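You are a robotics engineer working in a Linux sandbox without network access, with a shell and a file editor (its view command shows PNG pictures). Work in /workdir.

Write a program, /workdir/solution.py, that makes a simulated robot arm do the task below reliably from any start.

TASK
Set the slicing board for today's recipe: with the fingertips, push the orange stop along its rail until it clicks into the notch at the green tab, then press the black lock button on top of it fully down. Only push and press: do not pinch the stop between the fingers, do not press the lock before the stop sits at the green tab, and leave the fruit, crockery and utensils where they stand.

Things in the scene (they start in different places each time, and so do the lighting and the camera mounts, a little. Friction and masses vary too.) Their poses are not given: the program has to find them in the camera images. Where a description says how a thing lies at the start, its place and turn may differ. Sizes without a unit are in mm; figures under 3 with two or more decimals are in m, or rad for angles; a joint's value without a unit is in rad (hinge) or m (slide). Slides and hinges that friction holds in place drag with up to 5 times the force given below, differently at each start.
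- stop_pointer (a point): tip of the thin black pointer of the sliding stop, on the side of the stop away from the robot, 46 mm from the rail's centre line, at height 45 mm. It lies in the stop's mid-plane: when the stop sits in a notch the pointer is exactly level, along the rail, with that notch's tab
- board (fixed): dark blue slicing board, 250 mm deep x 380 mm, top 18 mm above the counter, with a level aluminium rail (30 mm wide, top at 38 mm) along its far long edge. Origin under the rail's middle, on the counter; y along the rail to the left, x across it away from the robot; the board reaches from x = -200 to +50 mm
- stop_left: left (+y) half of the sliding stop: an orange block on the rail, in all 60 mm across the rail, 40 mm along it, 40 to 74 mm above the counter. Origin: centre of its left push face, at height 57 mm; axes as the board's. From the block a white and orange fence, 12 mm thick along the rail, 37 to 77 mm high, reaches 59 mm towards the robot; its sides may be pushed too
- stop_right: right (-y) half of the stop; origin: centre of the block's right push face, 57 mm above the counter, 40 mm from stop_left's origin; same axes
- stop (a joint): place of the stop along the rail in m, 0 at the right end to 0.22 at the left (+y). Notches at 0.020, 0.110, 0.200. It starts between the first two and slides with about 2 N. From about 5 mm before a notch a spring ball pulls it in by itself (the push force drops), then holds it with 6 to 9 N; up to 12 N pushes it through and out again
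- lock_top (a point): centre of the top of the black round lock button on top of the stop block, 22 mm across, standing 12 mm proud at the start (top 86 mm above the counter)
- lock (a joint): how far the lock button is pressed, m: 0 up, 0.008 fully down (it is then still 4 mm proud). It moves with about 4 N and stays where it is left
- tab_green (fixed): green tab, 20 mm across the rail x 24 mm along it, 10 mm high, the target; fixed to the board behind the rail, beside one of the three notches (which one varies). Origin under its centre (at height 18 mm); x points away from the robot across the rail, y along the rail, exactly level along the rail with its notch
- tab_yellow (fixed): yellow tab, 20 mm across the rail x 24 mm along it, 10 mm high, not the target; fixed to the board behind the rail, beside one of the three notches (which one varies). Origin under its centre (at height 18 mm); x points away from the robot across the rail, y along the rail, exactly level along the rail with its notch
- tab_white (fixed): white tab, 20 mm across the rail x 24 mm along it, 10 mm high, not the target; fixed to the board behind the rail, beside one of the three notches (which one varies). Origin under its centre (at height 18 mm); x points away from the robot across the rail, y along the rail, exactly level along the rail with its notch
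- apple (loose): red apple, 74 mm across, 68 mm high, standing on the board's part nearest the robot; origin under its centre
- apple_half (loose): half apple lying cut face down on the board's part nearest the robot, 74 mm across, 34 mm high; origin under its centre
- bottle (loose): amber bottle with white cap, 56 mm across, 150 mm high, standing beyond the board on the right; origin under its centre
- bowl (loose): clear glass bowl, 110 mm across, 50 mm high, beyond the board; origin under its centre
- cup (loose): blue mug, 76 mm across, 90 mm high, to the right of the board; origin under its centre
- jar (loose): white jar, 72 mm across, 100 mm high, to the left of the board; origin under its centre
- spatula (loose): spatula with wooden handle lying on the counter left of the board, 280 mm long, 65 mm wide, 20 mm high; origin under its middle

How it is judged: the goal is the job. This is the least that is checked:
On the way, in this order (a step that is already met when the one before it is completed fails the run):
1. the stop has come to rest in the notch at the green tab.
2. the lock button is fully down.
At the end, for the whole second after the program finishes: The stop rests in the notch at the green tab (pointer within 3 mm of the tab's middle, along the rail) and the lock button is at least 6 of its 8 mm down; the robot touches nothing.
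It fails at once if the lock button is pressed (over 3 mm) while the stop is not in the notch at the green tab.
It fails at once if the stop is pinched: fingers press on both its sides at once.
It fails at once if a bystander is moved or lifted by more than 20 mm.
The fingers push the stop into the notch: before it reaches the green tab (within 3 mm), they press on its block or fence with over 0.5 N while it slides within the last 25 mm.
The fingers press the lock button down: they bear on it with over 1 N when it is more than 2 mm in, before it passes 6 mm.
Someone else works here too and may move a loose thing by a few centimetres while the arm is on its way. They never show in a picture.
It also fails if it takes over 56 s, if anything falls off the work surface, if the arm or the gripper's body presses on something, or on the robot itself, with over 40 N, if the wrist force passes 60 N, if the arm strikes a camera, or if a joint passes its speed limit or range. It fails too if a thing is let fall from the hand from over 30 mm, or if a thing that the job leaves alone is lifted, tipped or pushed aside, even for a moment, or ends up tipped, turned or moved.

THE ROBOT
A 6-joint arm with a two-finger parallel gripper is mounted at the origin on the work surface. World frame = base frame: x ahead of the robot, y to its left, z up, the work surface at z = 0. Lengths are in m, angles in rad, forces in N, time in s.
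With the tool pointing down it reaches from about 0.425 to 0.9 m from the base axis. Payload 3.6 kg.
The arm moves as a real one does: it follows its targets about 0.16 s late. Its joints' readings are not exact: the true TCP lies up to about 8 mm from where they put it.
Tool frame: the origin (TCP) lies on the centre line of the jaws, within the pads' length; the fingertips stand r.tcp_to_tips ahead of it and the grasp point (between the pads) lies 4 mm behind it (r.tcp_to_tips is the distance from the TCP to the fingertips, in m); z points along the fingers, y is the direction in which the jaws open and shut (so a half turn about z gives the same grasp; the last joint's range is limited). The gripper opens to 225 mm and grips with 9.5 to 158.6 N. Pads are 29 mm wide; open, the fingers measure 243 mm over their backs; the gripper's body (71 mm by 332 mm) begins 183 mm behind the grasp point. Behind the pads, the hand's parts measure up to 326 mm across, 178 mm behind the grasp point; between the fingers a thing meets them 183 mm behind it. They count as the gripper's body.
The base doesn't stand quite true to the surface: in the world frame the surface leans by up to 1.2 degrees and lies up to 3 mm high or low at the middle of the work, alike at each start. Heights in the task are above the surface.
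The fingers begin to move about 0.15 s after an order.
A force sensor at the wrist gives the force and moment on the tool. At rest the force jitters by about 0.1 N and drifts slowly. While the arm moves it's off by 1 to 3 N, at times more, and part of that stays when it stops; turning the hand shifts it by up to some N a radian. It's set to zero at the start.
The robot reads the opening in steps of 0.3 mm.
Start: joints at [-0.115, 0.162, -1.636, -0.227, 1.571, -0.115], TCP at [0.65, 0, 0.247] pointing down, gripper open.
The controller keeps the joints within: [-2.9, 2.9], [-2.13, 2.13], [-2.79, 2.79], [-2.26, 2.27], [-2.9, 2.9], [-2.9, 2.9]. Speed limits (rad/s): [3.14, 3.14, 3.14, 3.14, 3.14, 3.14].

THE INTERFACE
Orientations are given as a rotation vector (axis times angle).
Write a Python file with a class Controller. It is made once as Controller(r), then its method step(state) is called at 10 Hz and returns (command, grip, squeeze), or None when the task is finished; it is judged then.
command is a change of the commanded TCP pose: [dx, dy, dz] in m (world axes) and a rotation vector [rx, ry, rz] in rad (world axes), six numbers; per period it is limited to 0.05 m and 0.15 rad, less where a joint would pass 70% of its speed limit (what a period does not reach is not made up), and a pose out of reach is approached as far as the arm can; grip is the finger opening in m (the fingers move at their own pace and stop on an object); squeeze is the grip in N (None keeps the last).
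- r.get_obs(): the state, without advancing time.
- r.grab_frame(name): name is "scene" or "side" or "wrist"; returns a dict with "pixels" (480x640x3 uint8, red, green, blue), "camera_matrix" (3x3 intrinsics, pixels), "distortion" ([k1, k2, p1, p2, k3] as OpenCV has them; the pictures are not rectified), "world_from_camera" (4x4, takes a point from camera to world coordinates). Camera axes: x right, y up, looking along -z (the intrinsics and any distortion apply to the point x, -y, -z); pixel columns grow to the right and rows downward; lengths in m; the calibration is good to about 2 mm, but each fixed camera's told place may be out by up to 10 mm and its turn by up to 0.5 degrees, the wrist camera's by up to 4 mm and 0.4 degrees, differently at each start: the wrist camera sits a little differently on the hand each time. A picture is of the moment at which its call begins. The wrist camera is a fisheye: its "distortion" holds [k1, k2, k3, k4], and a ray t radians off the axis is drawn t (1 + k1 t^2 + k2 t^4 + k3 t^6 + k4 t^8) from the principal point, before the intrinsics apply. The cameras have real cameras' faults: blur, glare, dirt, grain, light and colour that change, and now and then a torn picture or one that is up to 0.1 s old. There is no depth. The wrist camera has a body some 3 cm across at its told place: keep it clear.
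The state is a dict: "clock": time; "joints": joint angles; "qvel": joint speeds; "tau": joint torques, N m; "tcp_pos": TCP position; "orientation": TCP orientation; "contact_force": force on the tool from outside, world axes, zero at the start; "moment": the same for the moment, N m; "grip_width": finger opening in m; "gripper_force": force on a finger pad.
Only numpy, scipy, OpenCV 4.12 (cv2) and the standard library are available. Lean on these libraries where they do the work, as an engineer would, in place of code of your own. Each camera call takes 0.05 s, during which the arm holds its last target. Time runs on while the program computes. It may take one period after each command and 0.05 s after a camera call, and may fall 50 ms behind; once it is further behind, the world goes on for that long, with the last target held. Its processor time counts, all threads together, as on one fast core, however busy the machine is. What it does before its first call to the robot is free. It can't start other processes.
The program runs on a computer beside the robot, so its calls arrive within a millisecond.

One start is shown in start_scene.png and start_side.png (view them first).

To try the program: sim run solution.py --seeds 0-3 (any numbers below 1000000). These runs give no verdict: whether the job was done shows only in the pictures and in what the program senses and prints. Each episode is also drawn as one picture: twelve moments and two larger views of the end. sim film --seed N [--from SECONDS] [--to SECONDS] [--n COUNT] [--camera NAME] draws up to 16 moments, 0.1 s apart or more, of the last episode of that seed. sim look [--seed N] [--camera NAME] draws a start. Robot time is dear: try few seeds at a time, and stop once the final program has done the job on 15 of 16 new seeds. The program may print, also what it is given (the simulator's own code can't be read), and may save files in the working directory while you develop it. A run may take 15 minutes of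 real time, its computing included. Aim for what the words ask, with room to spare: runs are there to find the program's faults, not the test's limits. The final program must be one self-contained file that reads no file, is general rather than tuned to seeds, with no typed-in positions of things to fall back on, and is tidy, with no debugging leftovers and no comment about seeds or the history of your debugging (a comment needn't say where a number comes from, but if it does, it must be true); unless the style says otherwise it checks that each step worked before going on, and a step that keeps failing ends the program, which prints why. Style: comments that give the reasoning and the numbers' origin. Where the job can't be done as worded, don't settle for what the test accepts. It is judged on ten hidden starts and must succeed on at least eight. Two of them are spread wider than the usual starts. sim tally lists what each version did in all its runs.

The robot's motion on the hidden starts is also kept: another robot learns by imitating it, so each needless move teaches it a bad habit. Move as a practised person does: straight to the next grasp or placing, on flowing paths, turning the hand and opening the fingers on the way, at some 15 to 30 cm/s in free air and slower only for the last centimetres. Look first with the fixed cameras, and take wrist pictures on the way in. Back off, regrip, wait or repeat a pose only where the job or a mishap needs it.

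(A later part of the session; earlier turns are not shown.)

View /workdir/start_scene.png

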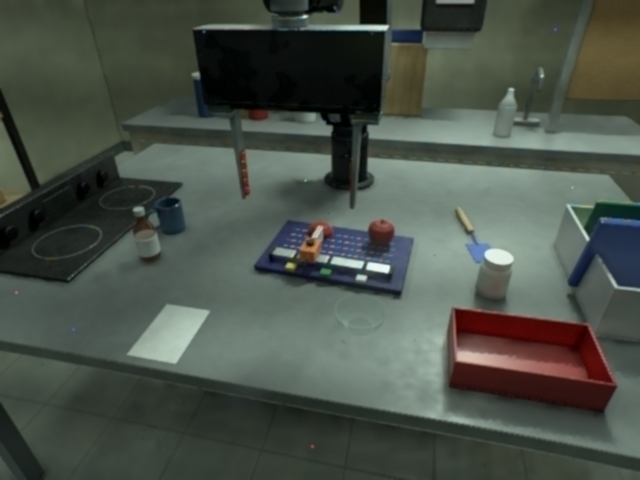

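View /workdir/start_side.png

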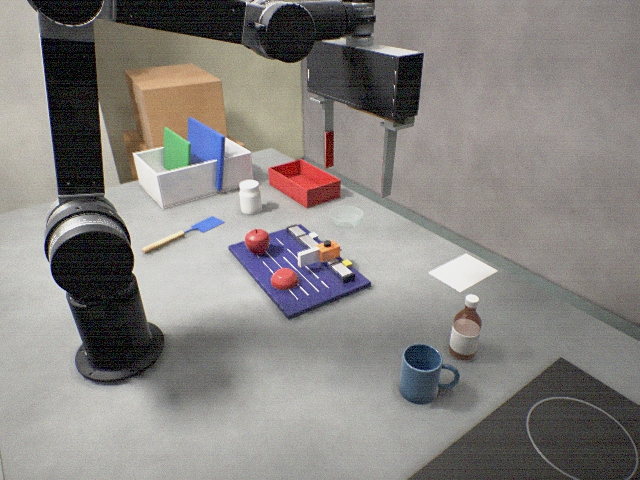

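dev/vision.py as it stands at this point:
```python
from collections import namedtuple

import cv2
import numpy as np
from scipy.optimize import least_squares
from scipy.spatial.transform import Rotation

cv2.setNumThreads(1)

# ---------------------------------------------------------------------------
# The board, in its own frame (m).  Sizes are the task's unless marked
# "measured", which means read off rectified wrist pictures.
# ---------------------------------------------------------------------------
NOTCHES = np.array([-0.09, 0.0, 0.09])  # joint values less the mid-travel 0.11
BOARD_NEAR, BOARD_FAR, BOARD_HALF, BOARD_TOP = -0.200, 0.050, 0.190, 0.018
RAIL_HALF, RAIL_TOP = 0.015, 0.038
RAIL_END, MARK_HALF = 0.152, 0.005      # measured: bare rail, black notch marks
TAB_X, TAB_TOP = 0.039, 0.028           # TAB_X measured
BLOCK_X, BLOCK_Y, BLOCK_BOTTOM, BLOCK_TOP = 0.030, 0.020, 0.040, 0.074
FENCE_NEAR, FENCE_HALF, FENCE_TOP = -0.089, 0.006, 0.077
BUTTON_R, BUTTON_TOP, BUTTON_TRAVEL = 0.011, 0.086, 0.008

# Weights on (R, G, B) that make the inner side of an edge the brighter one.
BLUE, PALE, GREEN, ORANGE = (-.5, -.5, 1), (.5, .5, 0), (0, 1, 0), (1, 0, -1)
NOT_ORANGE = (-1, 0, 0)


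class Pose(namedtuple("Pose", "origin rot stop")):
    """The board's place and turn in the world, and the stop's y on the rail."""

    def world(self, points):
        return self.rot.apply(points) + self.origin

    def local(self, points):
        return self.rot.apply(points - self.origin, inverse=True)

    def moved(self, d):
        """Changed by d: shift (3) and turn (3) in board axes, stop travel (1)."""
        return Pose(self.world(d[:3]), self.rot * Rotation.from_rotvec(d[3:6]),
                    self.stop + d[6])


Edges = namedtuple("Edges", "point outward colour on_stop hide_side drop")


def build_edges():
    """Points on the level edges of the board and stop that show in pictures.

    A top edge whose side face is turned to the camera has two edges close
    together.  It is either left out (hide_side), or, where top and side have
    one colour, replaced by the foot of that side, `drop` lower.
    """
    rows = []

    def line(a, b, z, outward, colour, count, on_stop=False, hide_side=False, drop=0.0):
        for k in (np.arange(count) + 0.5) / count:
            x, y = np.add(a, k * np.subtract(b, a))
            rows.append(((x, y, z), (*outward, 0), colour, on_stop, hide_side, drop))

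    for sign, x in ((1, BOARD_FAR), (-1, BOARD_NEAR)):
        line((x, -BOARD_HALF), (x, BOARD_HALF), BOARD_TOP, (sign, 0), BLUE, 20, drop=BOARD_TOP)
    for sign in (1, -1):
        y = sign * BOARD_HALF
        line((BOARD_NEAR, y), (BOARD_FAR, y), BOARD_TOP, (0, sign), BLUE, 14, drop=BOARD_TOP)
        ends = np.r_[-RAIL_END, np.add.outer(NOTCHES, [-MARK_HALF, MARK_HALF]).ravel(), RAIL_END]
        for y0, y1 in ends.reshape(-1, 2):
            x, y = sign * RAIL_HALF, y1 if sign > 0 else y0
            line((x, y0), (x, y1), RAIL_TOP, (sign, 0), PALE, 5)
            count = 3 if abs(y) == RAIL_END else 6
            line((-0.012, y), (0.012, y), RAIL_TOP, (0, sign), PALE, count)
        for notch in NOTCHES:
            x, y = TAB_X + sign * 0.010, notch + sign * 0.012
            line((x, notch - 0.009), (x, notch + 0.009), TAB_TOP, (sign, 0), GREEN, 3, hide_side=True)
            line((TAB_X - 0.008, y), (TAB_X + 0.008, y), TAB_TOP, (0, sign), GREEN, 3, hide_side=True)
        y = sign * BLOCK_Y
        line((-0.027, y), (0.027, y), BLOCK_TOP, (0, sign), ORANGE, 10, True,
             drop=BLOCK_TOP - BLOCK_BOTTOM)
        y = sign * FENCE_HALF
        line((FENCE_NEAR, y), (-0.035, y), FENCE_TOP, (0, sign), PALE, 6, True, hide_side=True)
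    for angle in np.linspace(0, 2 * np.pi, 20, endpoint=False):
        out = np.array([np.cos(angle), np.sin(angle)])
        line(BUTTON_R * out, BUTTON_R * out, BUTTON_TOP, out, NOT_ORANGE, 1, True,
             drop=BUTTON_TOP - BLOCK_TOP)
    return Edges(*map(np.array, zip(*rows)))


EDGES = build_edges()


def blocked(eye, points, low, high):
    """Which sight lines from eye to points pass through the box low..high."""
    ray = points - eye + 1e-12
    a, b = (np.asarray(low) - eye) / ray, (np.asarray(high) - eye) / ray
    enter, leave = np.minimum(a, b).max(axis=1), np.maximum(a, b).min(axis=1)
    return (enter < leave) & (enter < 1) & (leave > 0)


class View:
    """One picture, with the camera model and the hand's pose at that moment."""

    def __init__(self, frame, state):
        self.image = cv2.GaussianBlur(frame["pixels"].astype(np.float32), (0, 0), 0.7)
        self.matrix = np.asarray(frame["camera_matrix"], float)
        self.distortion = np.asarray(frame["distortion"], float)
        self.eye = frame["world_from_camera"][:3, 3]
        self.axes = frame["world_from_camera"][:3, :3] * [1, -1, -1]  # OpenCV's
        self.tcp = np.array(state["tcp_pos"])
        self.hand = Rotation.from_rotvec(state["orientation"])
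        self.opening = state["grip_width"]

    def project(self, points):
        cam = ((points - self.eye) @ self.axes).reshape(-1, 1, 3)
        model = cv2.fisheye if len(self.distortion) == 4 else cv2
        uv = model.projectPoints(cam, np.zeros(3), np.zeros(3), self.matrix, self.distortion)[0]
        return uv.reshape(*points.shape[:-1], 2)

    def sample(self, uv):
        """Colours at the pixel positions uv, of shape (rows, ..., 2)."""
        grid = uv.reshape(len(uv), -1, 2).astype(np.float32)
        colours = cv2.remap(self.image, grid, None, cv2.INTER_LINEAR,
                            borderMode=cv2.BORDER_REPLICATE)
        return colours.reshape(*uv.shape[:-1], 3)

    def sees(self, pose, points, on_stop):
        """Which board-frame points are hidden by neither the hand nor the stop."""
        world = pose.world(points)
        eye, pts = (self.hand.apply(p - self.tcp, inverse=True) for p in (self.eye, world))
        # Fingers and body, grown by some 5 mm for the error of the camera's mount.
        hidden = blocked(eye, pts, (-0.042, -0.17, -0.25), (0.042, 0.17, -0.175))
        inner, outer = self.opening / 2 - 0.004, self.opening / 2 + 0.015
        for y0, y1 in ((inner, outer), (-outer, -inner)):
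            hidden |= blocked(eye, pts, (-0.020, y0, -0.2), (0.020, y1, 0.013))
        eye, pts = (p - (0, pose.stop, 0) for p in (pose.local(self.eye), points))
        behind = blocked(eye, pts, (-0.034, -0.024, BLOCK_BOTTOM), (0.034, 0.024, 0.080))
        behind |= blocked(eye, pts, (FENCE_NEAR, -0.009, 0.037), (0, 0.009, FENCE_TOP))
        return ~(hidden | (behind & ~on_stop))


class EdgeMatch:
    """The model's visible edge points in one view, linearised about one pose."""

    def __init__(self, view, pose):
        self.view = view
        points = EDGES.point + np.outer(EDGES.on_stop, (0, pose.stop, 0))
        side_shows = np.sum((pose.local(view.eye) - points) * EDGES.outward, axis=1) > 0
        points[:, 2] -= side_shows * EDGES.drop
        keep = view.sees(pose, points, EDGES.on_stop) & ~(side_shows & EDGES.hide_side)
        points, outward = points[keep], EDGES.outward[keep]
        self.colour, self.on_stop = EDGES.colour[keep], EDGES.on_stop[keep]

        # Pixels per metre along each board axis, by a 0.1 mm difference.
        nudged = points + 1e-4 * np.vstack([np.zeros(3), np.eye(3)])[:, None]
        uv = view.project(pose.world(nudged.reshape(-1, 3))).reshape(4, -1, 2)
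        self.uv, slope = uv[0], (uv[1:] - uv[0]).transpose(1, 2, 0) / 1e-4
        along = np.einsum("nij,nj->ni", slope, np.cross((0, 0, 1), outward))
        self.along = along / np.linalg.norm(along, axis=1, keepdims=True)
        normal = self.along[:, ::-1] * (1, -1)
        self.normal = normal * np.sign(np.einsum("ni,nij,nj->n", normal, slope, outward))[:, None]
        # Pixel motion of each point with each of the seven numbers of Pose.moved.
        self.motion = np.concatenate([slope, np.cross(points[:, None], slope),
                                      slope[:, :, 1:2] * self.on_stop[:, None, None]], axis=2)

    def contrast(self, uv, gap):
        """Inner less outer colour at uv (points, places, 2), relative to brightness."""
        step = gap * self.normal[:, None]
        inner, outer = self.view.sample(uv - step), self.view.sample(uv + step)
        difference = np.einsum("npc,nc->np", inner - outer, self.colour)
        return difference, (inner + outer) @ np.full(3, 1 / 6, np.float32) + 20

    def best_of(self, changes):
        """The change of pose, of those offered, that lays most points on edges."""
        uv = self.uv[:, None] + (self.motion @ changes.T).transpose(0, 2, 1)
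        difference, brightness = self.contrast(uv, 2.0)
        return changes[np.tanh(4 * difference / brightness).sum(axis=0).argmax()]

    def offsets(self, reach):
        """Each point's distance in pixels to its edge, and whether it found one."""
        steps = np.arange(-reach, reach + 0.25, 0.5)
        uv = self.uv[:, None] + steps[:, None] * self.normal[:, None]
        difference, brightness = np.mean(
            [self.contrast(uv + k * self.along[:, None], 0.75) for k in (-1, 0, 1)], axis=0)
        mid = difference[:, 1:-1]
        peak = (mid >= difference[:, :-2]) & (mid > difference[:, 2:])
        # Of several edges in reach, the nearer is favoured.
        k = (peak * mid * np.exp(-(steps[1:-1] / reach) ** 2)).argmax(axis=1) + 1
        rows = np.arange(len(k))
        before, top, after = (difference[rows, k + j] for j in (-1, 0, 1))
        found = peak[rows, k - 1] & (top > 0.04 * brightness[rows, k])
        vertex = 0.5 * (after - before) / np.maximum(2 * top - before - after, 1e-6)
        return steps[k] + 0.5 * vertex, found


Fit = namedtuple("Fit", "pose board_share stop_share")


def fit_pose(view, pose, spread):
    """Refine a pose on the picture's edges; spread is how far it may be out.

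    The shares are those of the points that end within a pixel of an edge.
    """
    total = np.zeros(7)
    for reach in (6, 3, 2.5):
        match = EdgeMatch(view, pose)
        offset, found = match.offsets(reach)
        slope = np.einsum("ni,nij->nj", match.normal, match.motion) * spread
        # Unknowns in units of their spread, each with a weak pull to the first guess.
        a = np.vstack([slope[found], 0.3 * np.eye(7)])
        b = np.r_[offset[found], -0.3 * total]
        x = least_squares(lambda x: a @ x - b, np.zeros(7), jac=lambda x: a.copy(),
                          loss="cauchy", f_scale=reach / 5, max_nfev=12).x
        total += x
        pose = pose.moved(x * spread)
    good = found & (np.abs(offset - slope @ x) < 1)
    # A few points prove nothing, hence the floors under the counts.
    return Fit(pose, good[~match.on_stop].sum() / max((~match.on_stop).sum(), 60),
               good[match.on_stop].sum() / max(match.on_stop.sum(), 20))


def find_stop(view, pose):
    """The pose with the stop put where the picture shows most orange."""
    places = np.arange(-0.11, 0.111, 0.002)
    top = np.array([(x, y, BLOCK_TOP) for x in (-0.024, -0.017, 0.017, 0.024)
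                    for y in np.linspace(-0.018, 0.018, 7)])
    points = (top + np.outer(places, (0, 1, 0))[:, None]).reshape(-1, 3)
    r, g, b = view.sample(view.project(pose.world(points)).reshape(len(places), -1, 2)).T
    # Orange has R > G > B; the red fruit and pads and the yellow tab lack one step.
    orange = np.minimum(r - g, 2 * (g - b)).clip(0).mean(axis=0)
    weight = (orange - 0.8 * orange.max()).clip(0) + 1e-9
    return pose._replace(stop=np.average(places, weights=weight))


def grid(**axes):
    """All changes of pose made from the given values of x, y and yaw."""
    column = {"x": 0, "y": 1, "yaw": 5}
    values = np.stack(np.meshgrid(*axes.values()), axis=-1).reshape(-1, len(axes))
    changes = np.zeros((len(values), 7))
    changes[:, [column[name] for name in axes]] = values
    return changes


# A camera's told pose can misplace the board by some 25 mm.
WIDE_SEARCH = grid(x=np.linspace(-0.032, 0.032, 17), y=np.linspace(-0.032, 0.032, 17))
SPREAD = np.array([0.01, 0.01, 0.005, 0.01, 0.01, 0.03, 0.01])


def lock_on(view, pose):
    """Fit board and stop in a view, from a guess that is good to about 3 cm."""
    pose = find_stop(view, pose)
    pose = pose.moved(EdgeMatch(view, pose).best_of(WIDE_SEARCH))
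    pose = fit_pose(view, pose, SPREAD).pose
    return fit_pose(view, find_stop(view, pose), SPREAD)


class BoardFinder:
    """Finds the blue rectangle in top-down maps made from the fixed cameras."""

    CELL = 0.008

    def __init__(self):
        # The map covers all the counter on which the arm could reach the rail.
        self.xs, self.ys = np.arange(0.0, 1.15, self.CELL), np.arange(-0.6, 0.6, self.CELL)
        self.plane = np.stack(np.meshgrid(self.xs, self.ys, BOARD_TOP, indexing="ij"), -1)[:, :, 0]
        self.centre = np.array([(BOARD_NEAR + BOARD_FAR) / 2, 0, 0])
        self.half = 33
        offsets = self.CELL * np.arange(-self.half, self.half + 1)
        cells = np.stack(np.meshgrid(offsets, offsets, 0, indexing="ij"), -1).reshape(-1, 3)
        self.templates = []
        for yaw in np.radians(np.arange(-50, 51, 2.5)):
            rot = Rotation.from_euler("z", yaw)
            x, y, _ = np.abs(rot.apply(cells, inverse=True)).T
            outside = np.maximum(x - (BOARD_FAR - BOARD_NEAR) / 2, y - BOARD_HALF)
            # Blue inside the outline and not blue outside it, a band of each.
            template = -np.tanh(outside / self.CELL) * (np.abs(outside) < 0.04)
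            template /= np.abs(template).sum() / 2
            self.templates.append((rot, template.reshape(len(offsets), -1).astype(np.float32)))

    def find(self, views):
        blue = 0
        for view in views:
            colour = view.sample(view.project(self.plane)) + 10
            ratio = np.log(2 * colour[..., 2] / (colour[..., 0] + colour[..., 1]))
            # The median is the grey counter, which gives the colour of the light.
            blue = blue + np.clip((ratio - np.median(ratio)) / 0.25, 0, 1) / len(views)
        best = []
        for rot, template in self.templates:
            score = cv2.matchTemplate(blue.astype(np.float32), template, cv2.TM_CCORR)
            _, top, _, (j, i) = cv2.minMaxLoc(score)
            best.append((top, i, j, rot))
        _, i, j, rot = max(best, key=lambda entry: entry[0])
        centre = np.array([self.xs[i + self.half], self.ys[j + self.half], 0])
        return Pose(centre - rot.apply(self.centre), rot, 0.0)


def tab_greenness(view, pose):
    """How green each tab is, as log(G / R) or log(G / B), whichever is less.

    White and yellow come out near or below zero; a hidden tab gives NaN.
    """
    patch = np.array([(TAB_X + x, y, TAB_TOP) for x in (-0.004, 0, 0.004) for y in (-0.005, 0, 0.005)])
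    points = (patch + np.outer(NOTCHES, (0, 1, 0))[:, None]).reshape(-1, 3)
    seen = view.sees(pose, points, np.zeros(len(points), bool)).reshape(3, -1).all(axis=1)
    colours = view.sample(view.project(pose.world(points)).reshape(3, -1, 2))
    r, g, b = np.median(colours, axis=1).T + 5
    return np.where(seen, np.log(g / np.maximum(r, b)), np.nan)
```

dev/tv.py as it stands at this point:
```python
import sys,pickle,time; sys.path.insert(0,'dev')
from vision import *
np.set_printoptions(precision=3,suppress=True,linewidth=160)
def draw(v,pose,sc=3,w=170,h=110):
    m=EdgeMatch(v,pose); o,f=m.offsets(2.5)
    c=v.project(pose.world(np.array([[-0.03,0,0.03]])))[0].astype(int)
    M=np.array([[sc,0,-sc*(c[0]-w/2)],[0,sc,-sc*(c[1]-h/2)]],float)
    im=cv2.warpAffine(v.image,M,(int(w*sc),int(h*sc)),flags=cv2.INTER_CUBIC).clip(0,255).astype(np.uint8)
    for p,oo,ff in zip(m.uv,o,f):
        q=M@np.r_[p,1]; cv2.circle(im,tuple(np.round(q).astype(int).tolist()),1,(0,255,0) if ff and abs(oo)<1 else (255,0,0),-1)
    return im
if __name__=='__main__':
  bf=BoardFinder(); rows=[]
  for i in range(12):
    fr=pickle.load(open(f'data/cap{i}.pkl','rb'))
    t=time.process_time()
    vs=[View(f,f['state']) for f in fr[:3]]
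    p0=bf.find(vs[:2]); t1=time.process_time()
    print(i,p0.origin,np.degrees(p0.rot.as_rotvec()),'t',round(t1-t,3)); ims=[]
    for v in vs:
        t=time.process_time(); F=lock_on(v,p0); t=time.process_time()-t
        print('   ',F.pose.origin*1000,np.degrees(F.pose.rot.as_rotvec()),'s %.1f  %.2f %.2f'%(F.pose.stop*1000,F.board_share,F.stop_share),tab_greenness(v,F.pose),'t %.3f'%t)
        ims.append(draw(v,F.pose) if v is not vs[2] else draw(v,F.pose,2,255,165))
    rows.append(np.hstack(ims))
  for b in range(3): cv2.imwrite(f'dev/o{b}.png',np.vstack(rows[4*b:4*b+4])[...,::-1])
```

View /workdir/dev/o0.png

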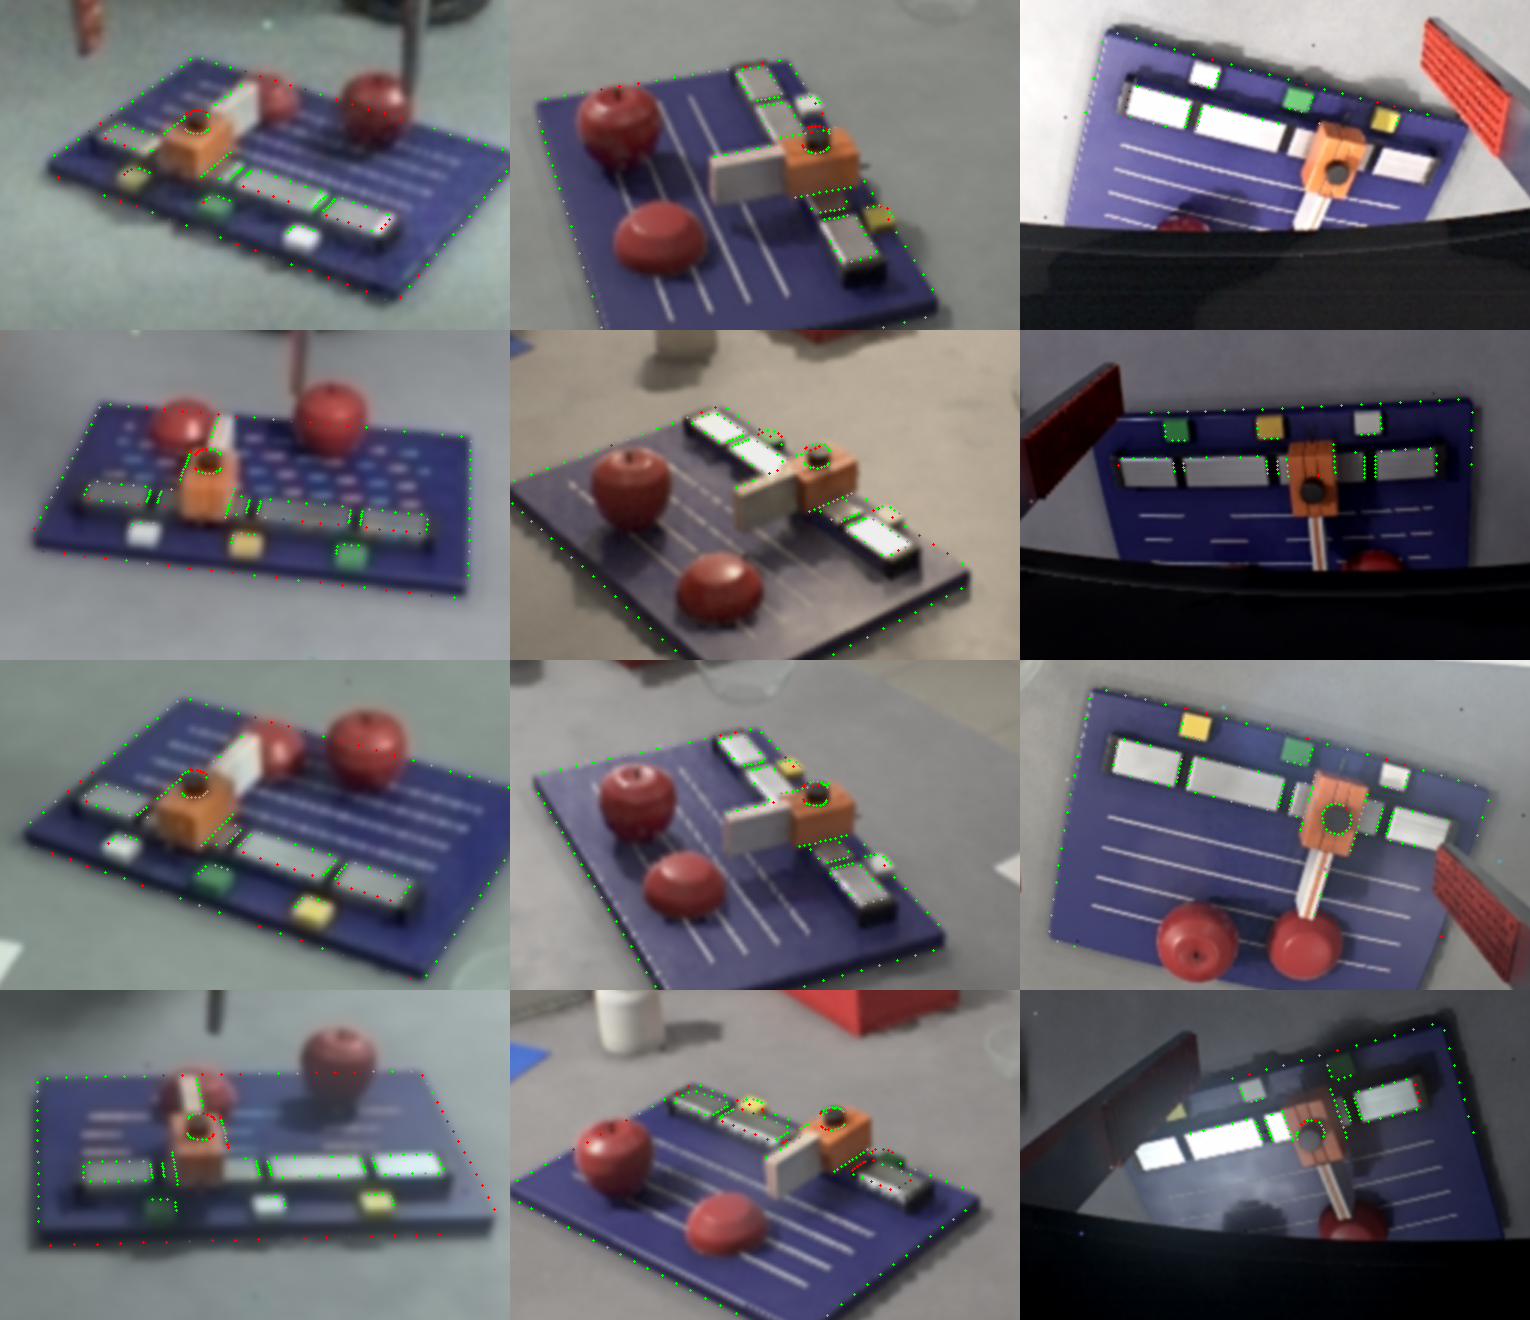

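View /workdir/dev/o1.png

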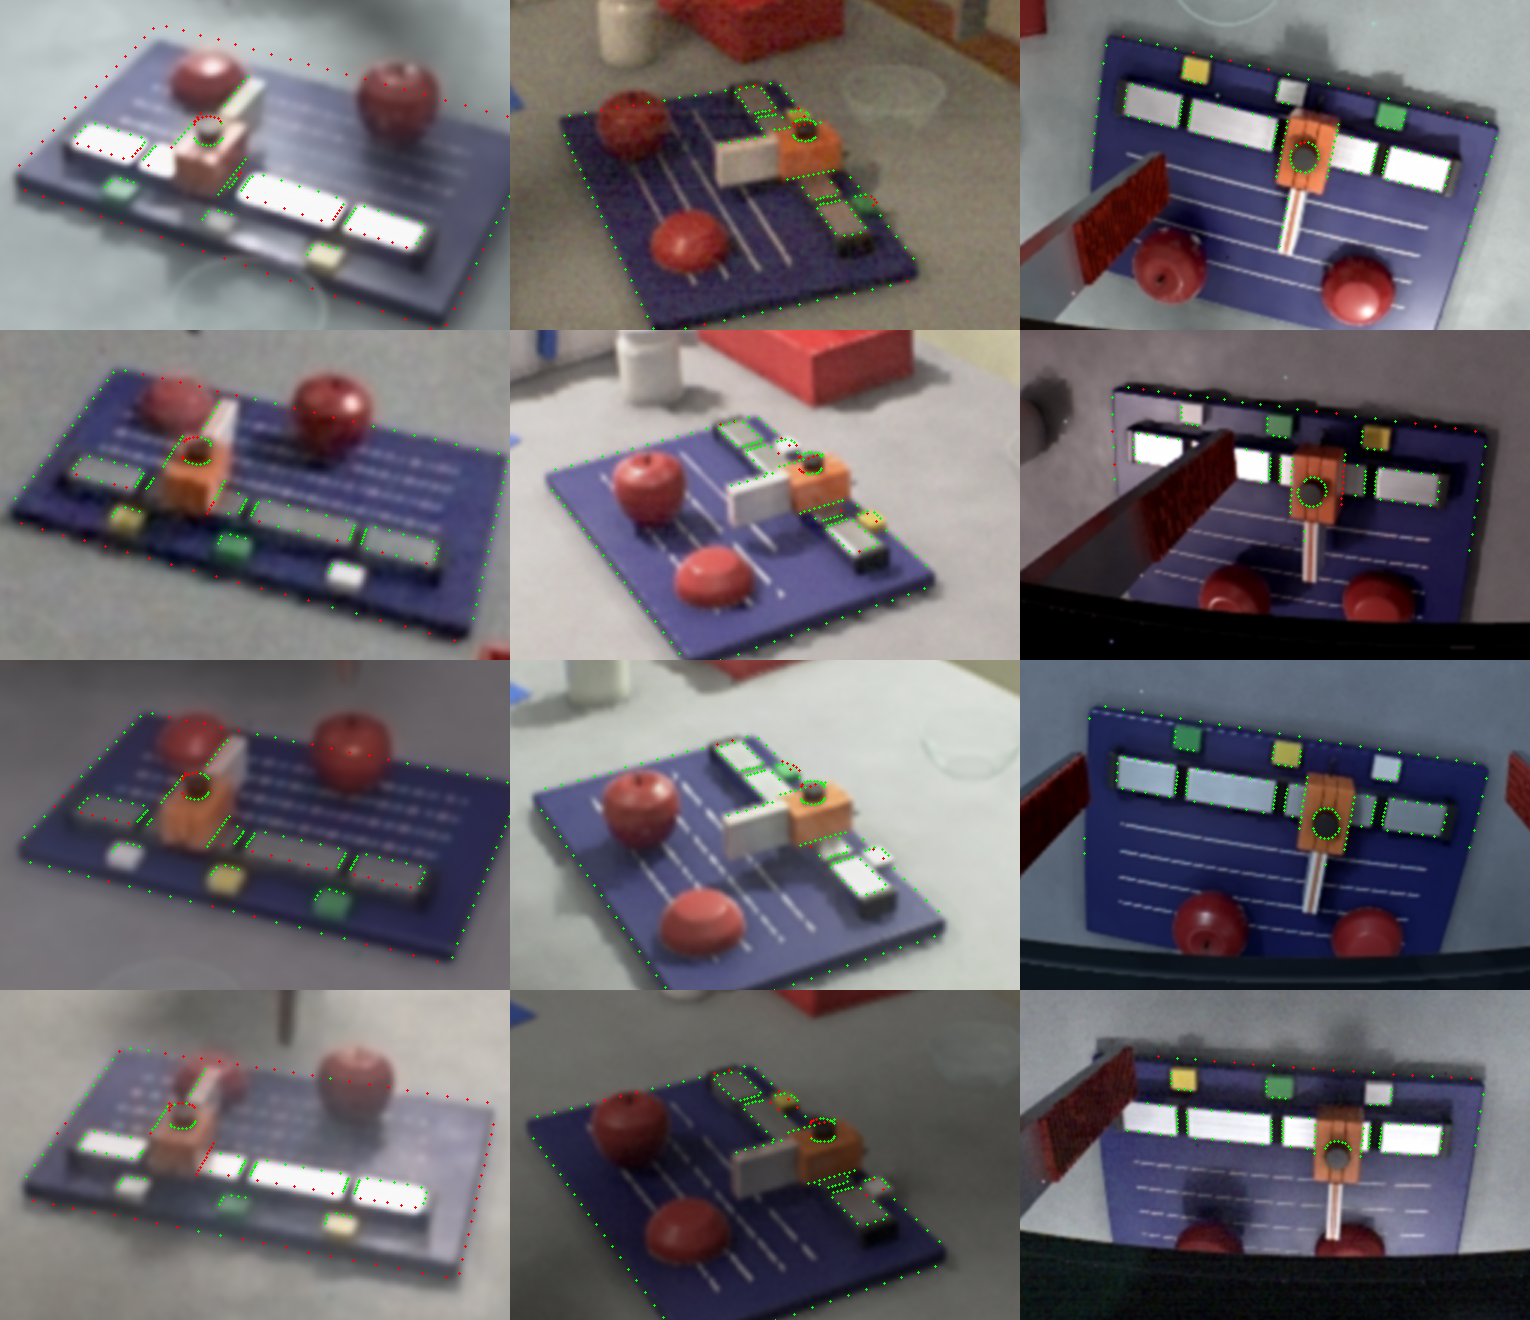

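```bash
cd /workdir; python3 - <<'E'
s=open('dev/vision.py').read()
s=s.replace("BLUE, PALE, GREEN, ORANGE = (-.5, -.5, 1)","BLUE, PALE, GREEN, ORANGE = (-.75, -.75, 1)")
s=s.replace('''        # Fingers and body, grown by some 5 mm for the error of the camera's mount.
        hidden = blocked(eye, pts, (-0.042, -0.17, -0.25), (0.042, 0.17, -0.175))
        inner, outer = self.opening / 2 - 0.004, self.opening / 2 + 0.015
        for y0, y1 in ((inner, outer), (-outer, -inner)):
            hidden |= blocked(eye, pts, (-0.020, y0, -0.2), (0.020, y1, 0.013))
''','''        # Body, finger and finger carriage as boxes that cover them in the wrist
        # picture with a few pixels to spare.  The hand is symmetric in its y.
        hidden = blocked(eye, pts, (-0.036, -0.17, -0.25), (0.036, 0.17, -0.198))
        inner = self.opening / 2 - 0.004
        for mirror in ((1, 1, 1), (1, -1, 1)):
            e, p = eye * mirror, pts * mirror
            hidden |= blocked(e, p, (-0.020, inner, -0.2), (0.020, inner + 0.019, 0.013))
            hidden |= blocked(e, p, (-0.034, inner, -0.2), (0.034, inner + 0.075, -0.175))
''')
a=s.index("        # Unknowns in units"); b=s.index("        total += x")
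s=s[:a]+'''        # Reweighted least squares in units of the spread.  Stray edges lose their
        # weight (Cauchy); the pull towards the first guess keeps its own.
        x = np.zeros(7)
        for _ in range(6):
            weight = found / (1 + ((offset - slope @ x) / (reach / 4)) ** 2)
            x = np.linalg.solve((slope.T * weight) @ slope + np.eye(7),
                                slope.T @ (weight * offset) - total)
'''+s[b:]
s=s.replace("from scipy.optimize import least_squares\n","")
s=s.replace("SPREAD = np.array([0.01, 0.01, 0.005, 0.01, 0.01, 0.03, 0.01])","SPREAD = np.array([0.01, 0.01, 0.005, 0.005, 0.005, 0.03, 0.01])")
a=s.index("    def find(self, views)"); b=s.index("        best = []")
s=s[:a]+'''    def find(self, view):
        colour = view.sample(view.project(self.plane)) + 10
        ratio = np.log(colour[..., 2] ** 1.25 / colour[..., :2].mean(axis=-1) ** 1.5)
        # The median is the grey counter, which gives the colour of the light.
        blue = np.clip((ratio - np.median(ratio)) / 0.5, 0, 1)
'''+s[b:]
open('dev/vision.py','w').write(s)
s=open('dev/tv.py').read()
s=s.replace("p0=bf.find(vs[:2]); t1=time.process_time()","ps=[bf.find(v) for v in vs[:2]]; t1=time.process_time()")
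s=s.replace("print(i,p0.origin,np.degrees(p0.rot.as_rotvec()),'t'","print(i,[(p0.origin,round(np.degrees(p0.rot.as_rotvec()[2]),1)) for p0 in ps],'t'")
s=s.replace("    for v in vs:\n","    for k,v in enumerate(vs):\n        p0=ps[k] if k<2 else Pose((ps[0].origin+ps[1].origin)/2,Rotation.from_euler('z',(ps[0].rot.as_rotvec()[2]+ps[1].rot.as_rotvec()[2])/2),0)\n")
s=s.replace("        print('   '","        if k<2: ps[k]=F.pose\n        print('   '")
open('dev/tv.py','w').write(s)
E
OMP_NUM_THREADS=1 OPENBLAS_NUM_THREADS=1 python3 dev/tv.py
```

```text
0 [(array([ 0.488, -0.079,  0.   ]), np.float64(-17.5)), (array([ 0.472, -0.095,  0.   ]), np.float64(-17.5))] t 0.088
    [466.835 -74.001  -2.861] [ -0.382  -0.241 -16.754] s -46.8  0.94 0.72 [ 0.005  0.244 -0.024] t 0.023
    [490.427 -61.889 -14.808] [ -0.434   0.134 -16.611] s -42.0  0.95 0.76 [-0.097    nan -0.016] t 0.022
    [479.849 -64.103  -4.818] [  0.302   0.143 -16.17 ] s -44.4  0.96 1.00 [-0.139  0.472 -0.   ] t 0.019
1 [(array([0.539, 0.048, 0.   ]), np.float64(0.0)), (array([0.483, 0.016, 0.   ]), np.float64(0.0))] t 0.078
    [498.235  50.373 -12.669] [-0.371 -0.624  2.84 ] s -40.7  0.90 0.80 [ 0.    -0.122  0.319] t 0.027
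    [517.808  64.467 -19.097] [-0.924  0.052  2.915] s -37.9  0.91 0.85 [-0.049    nan  0.143] t 0.026
    [497.509  60.266  -5.989] [0.102 0.16  3.104] s -38.8  1.00 1.00 [-0.028 -0.241  0.585] t 0.023
2 [(array([ 0.672, -0.043,  0.   ]), np.float64(-15.0)), (array([ 0.649, -0.056,  0.   ]), np.float64(-12.5))] t 0.077
    [633.807 -52.571 -16.925] [ -0.094  -0.704 -14.051] s -40.6  0.94 0.78 [ 0.019  0.295 -0.032] t 0.023
    [664.233 -36.18   -5.192] [ -0.185  -0.289 -13.713] s -36.4  0.95 0.85 [-0.021    nan -0.103] t 0.023
    [640.705 -50.015  -6.837] [ -0.382  -0.237 -13.801] s -38.5  0.95 0.98 [-0.017  0.28  -0.133] t 0.021
3 [(array([0.552, 0.139, 0.   ]), np.float64(15.0)), (array([0.496, 0.103, 0.   ]), np.float64(17.5))] t 0.081
    [510.276 134.711 -13.736] [-0.541 -0.861 16.027] s -55.2  0.82 0.76 [0.211 0.002 0.014] t 0.028
    [520.396 143.681 -21.178] [-0.658  0.311 15.522] s -56.5  0.81 0.89 [ 0.362    nan -0.036] t 0.026
    [501.451 146.014  -5.903] [ 0.11   0.163 15.817] s -56.8  0.90 0.87 [ 0.258 -0.001    nan] t 0.023
4 [(array([0.64 , 0.077, 0.   ]), np.float64(-15.0)), (array([0.608, 0.053, 0.   ]), np.float64(-15.0))] t 0.073
    [613.666  77.013   1.102] [ -0.283  -0.539 -14.285] s -29.9  0.74 0.67 [ 0.104 -0.001 -0.021] t 0.025
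    [629.387  93.015 -16.949] [ -0.39    0.146 -14.222] s -25.8  0.90 0.89 [0.434   nan   nan] t 0.020
    [617.823  86.581 -10.487] [ -0.149  -0.002 -13.77 ] s -27.7  0.93 0.98 [ 0.479 -0.003 -0.138] t 0.024
5 [(array([0.594, 0.142, 0.   ]), np.float64(-7.5)), (array([0.562, 0.142, 0.   ]), np.float64(-7.5))] t 0.078
    [569.777 146.237  -4.422] [-0.593 -0.546 -7.209] s -47.7  0.94 0.78 [-0.083  0.311 -0.009] t 0.026
    [579.079 168.749  -7.555] [-0.173 -0.155 -7.074] s -43.3  0.93 0.85 [-0.107    nan -0.002] t 0.026
    [570.743 158.453  -8.381] [ 0.027  0.132 -7.317] s -45.3  0.86 0.83 [-0.28   0.333 -0.083] t 0.018
6 [(array([0.578, 0.019, 0.   ]), np.float64(-10.0)), (array([0.546, 0.003, 0.   ]), np.float64(-10.0))] t 0.074
    [548.966  17.079  -7.157] [-0.517 -0.54  -9.648] s -43.6  0.87 0.80 [-0.028 -0.109  0.293] t 0.023
    [570.201  33.84  -11.988] [-0.345  0.006 -9.026] s -37.7  0.91 0.91 [0.001   nan 0.38 ] t 0.023
    [557.873  20.475  -6.849] [-0.21   0.157 -8.918] s -40.9  1.00 1.00 [-0.081 -0.012  0.407] t 0.023
7 [(array([0.562, 0.054, 0.   ]), np.float64(-7.5)), (array([0.523, 0.057, 0.   ]), np.float64(-5.0))] t 0.077
    [531.43   59.255  -2.058] [-0.037 -0.413 -4.384] s -58.7  0.82 0.59 [-0.018  0.111 -0.045] t 0.027
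    [541.104  79.107  -8.756] [-0.397 -0.163 -4.334] s -54.6  0.90 0.85 [-0.035    nan -0.119] t 0.022
    [519.434  66.437  -3.575] [-0.064  0.144 -3.849] s -57.2  0.94 1.00 [-0.018  0.403 -0.109] t 0.020
8 [(array([0.634, 0.122, 0.   ]), np.float64(7.5)), (array([0.57 , 0.085, 0.   ]), np.float64(10.0))] t 0.069
    [588.859 114.294 -13.231] [-0.325 -0.733  9.46 ] s -41.3  0.88 0.70 [-0.013  0.297 -0.005] t 0.028
    [596.248 119.838 -18.853] [-0.736  0.215  9.988] s -39.9  0.90 0.89 [-0.001    nan -0.063] t 0.025
    [579.741 124.985  -8.543] [-0.02   0.037 10.224] s -40.3  0.99 1.00 [-0.06   0.562    nan] t 0.022
9 [(array([0.562, 0.026, 0.   ]), np.float64(7.5)), (array([0.522, 0.013, 0.   ]), np.float64(10.0))] t 0.082
    [530.105  25.484 -10.875] [-0.429 -0.916  9.671] s -39.7  0.91 0.87 [ 0.271 -0.101 -0.011] t 0.024
    [543.084  45.288 -17.486] [-0.202  0.162 10.011] s -35.2  0.91 0.85 [ 0.439    nan -0.033] t 0.023
    [538.922  28.703  -6.058] [-0.153 -0.193  9.892] s -36.8  0.88 0.98 [ 0.33  -0.167 -0.031] t 0.022
10 [(array([0.633, 0.024, 0.   ]), np.float64(-12.5)), (array([0.601, 0.016, 0.   ]), np.float64(-12.5))] t 0.073
    [597.693  23.436 -11.223] [ -0.378  -0.775 -12.233] s -63.5  0.91 0.78 [-0.002  0.23   0.004] t 0.025
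    [611.607  39.854  -8.26 ] [ -0.164   0.016 -11.912] s -57.6  0.88 0.83 [-0.022    nan -0.043] t 0.026
    [597.505  27.755  -9.405] [  0.194   0.125 -11.552] s -60.3  0.97 0.98 [-0.046  0.467 -0.035] t 0.025
11 [(array([ 0.536, -0.043,  0.   ]), np.float64(-15.0)), (array([ 0.512, -0.043,  0.   ]), np.float64(-15.0))] t 0.077
    [502.476 -53.885  -4.576] [ -0.287  -0.673 -16.231] s -33.6  0.82 0.72 [-0.038 -0.047  0.129] t 0.022
    [521.401 -30.542  -5.023] [ -0.313  -0.045 -15.83 ] s -30.3  0.91 0.87 [-0.042    nan  0.465] t 0.022
    [502.832 -40.776  -6.92 ] [ -0.327   0.234 -15.891] s -32.6  0.90 0.84 [-0.     0.006  0.481] t 0.021
```

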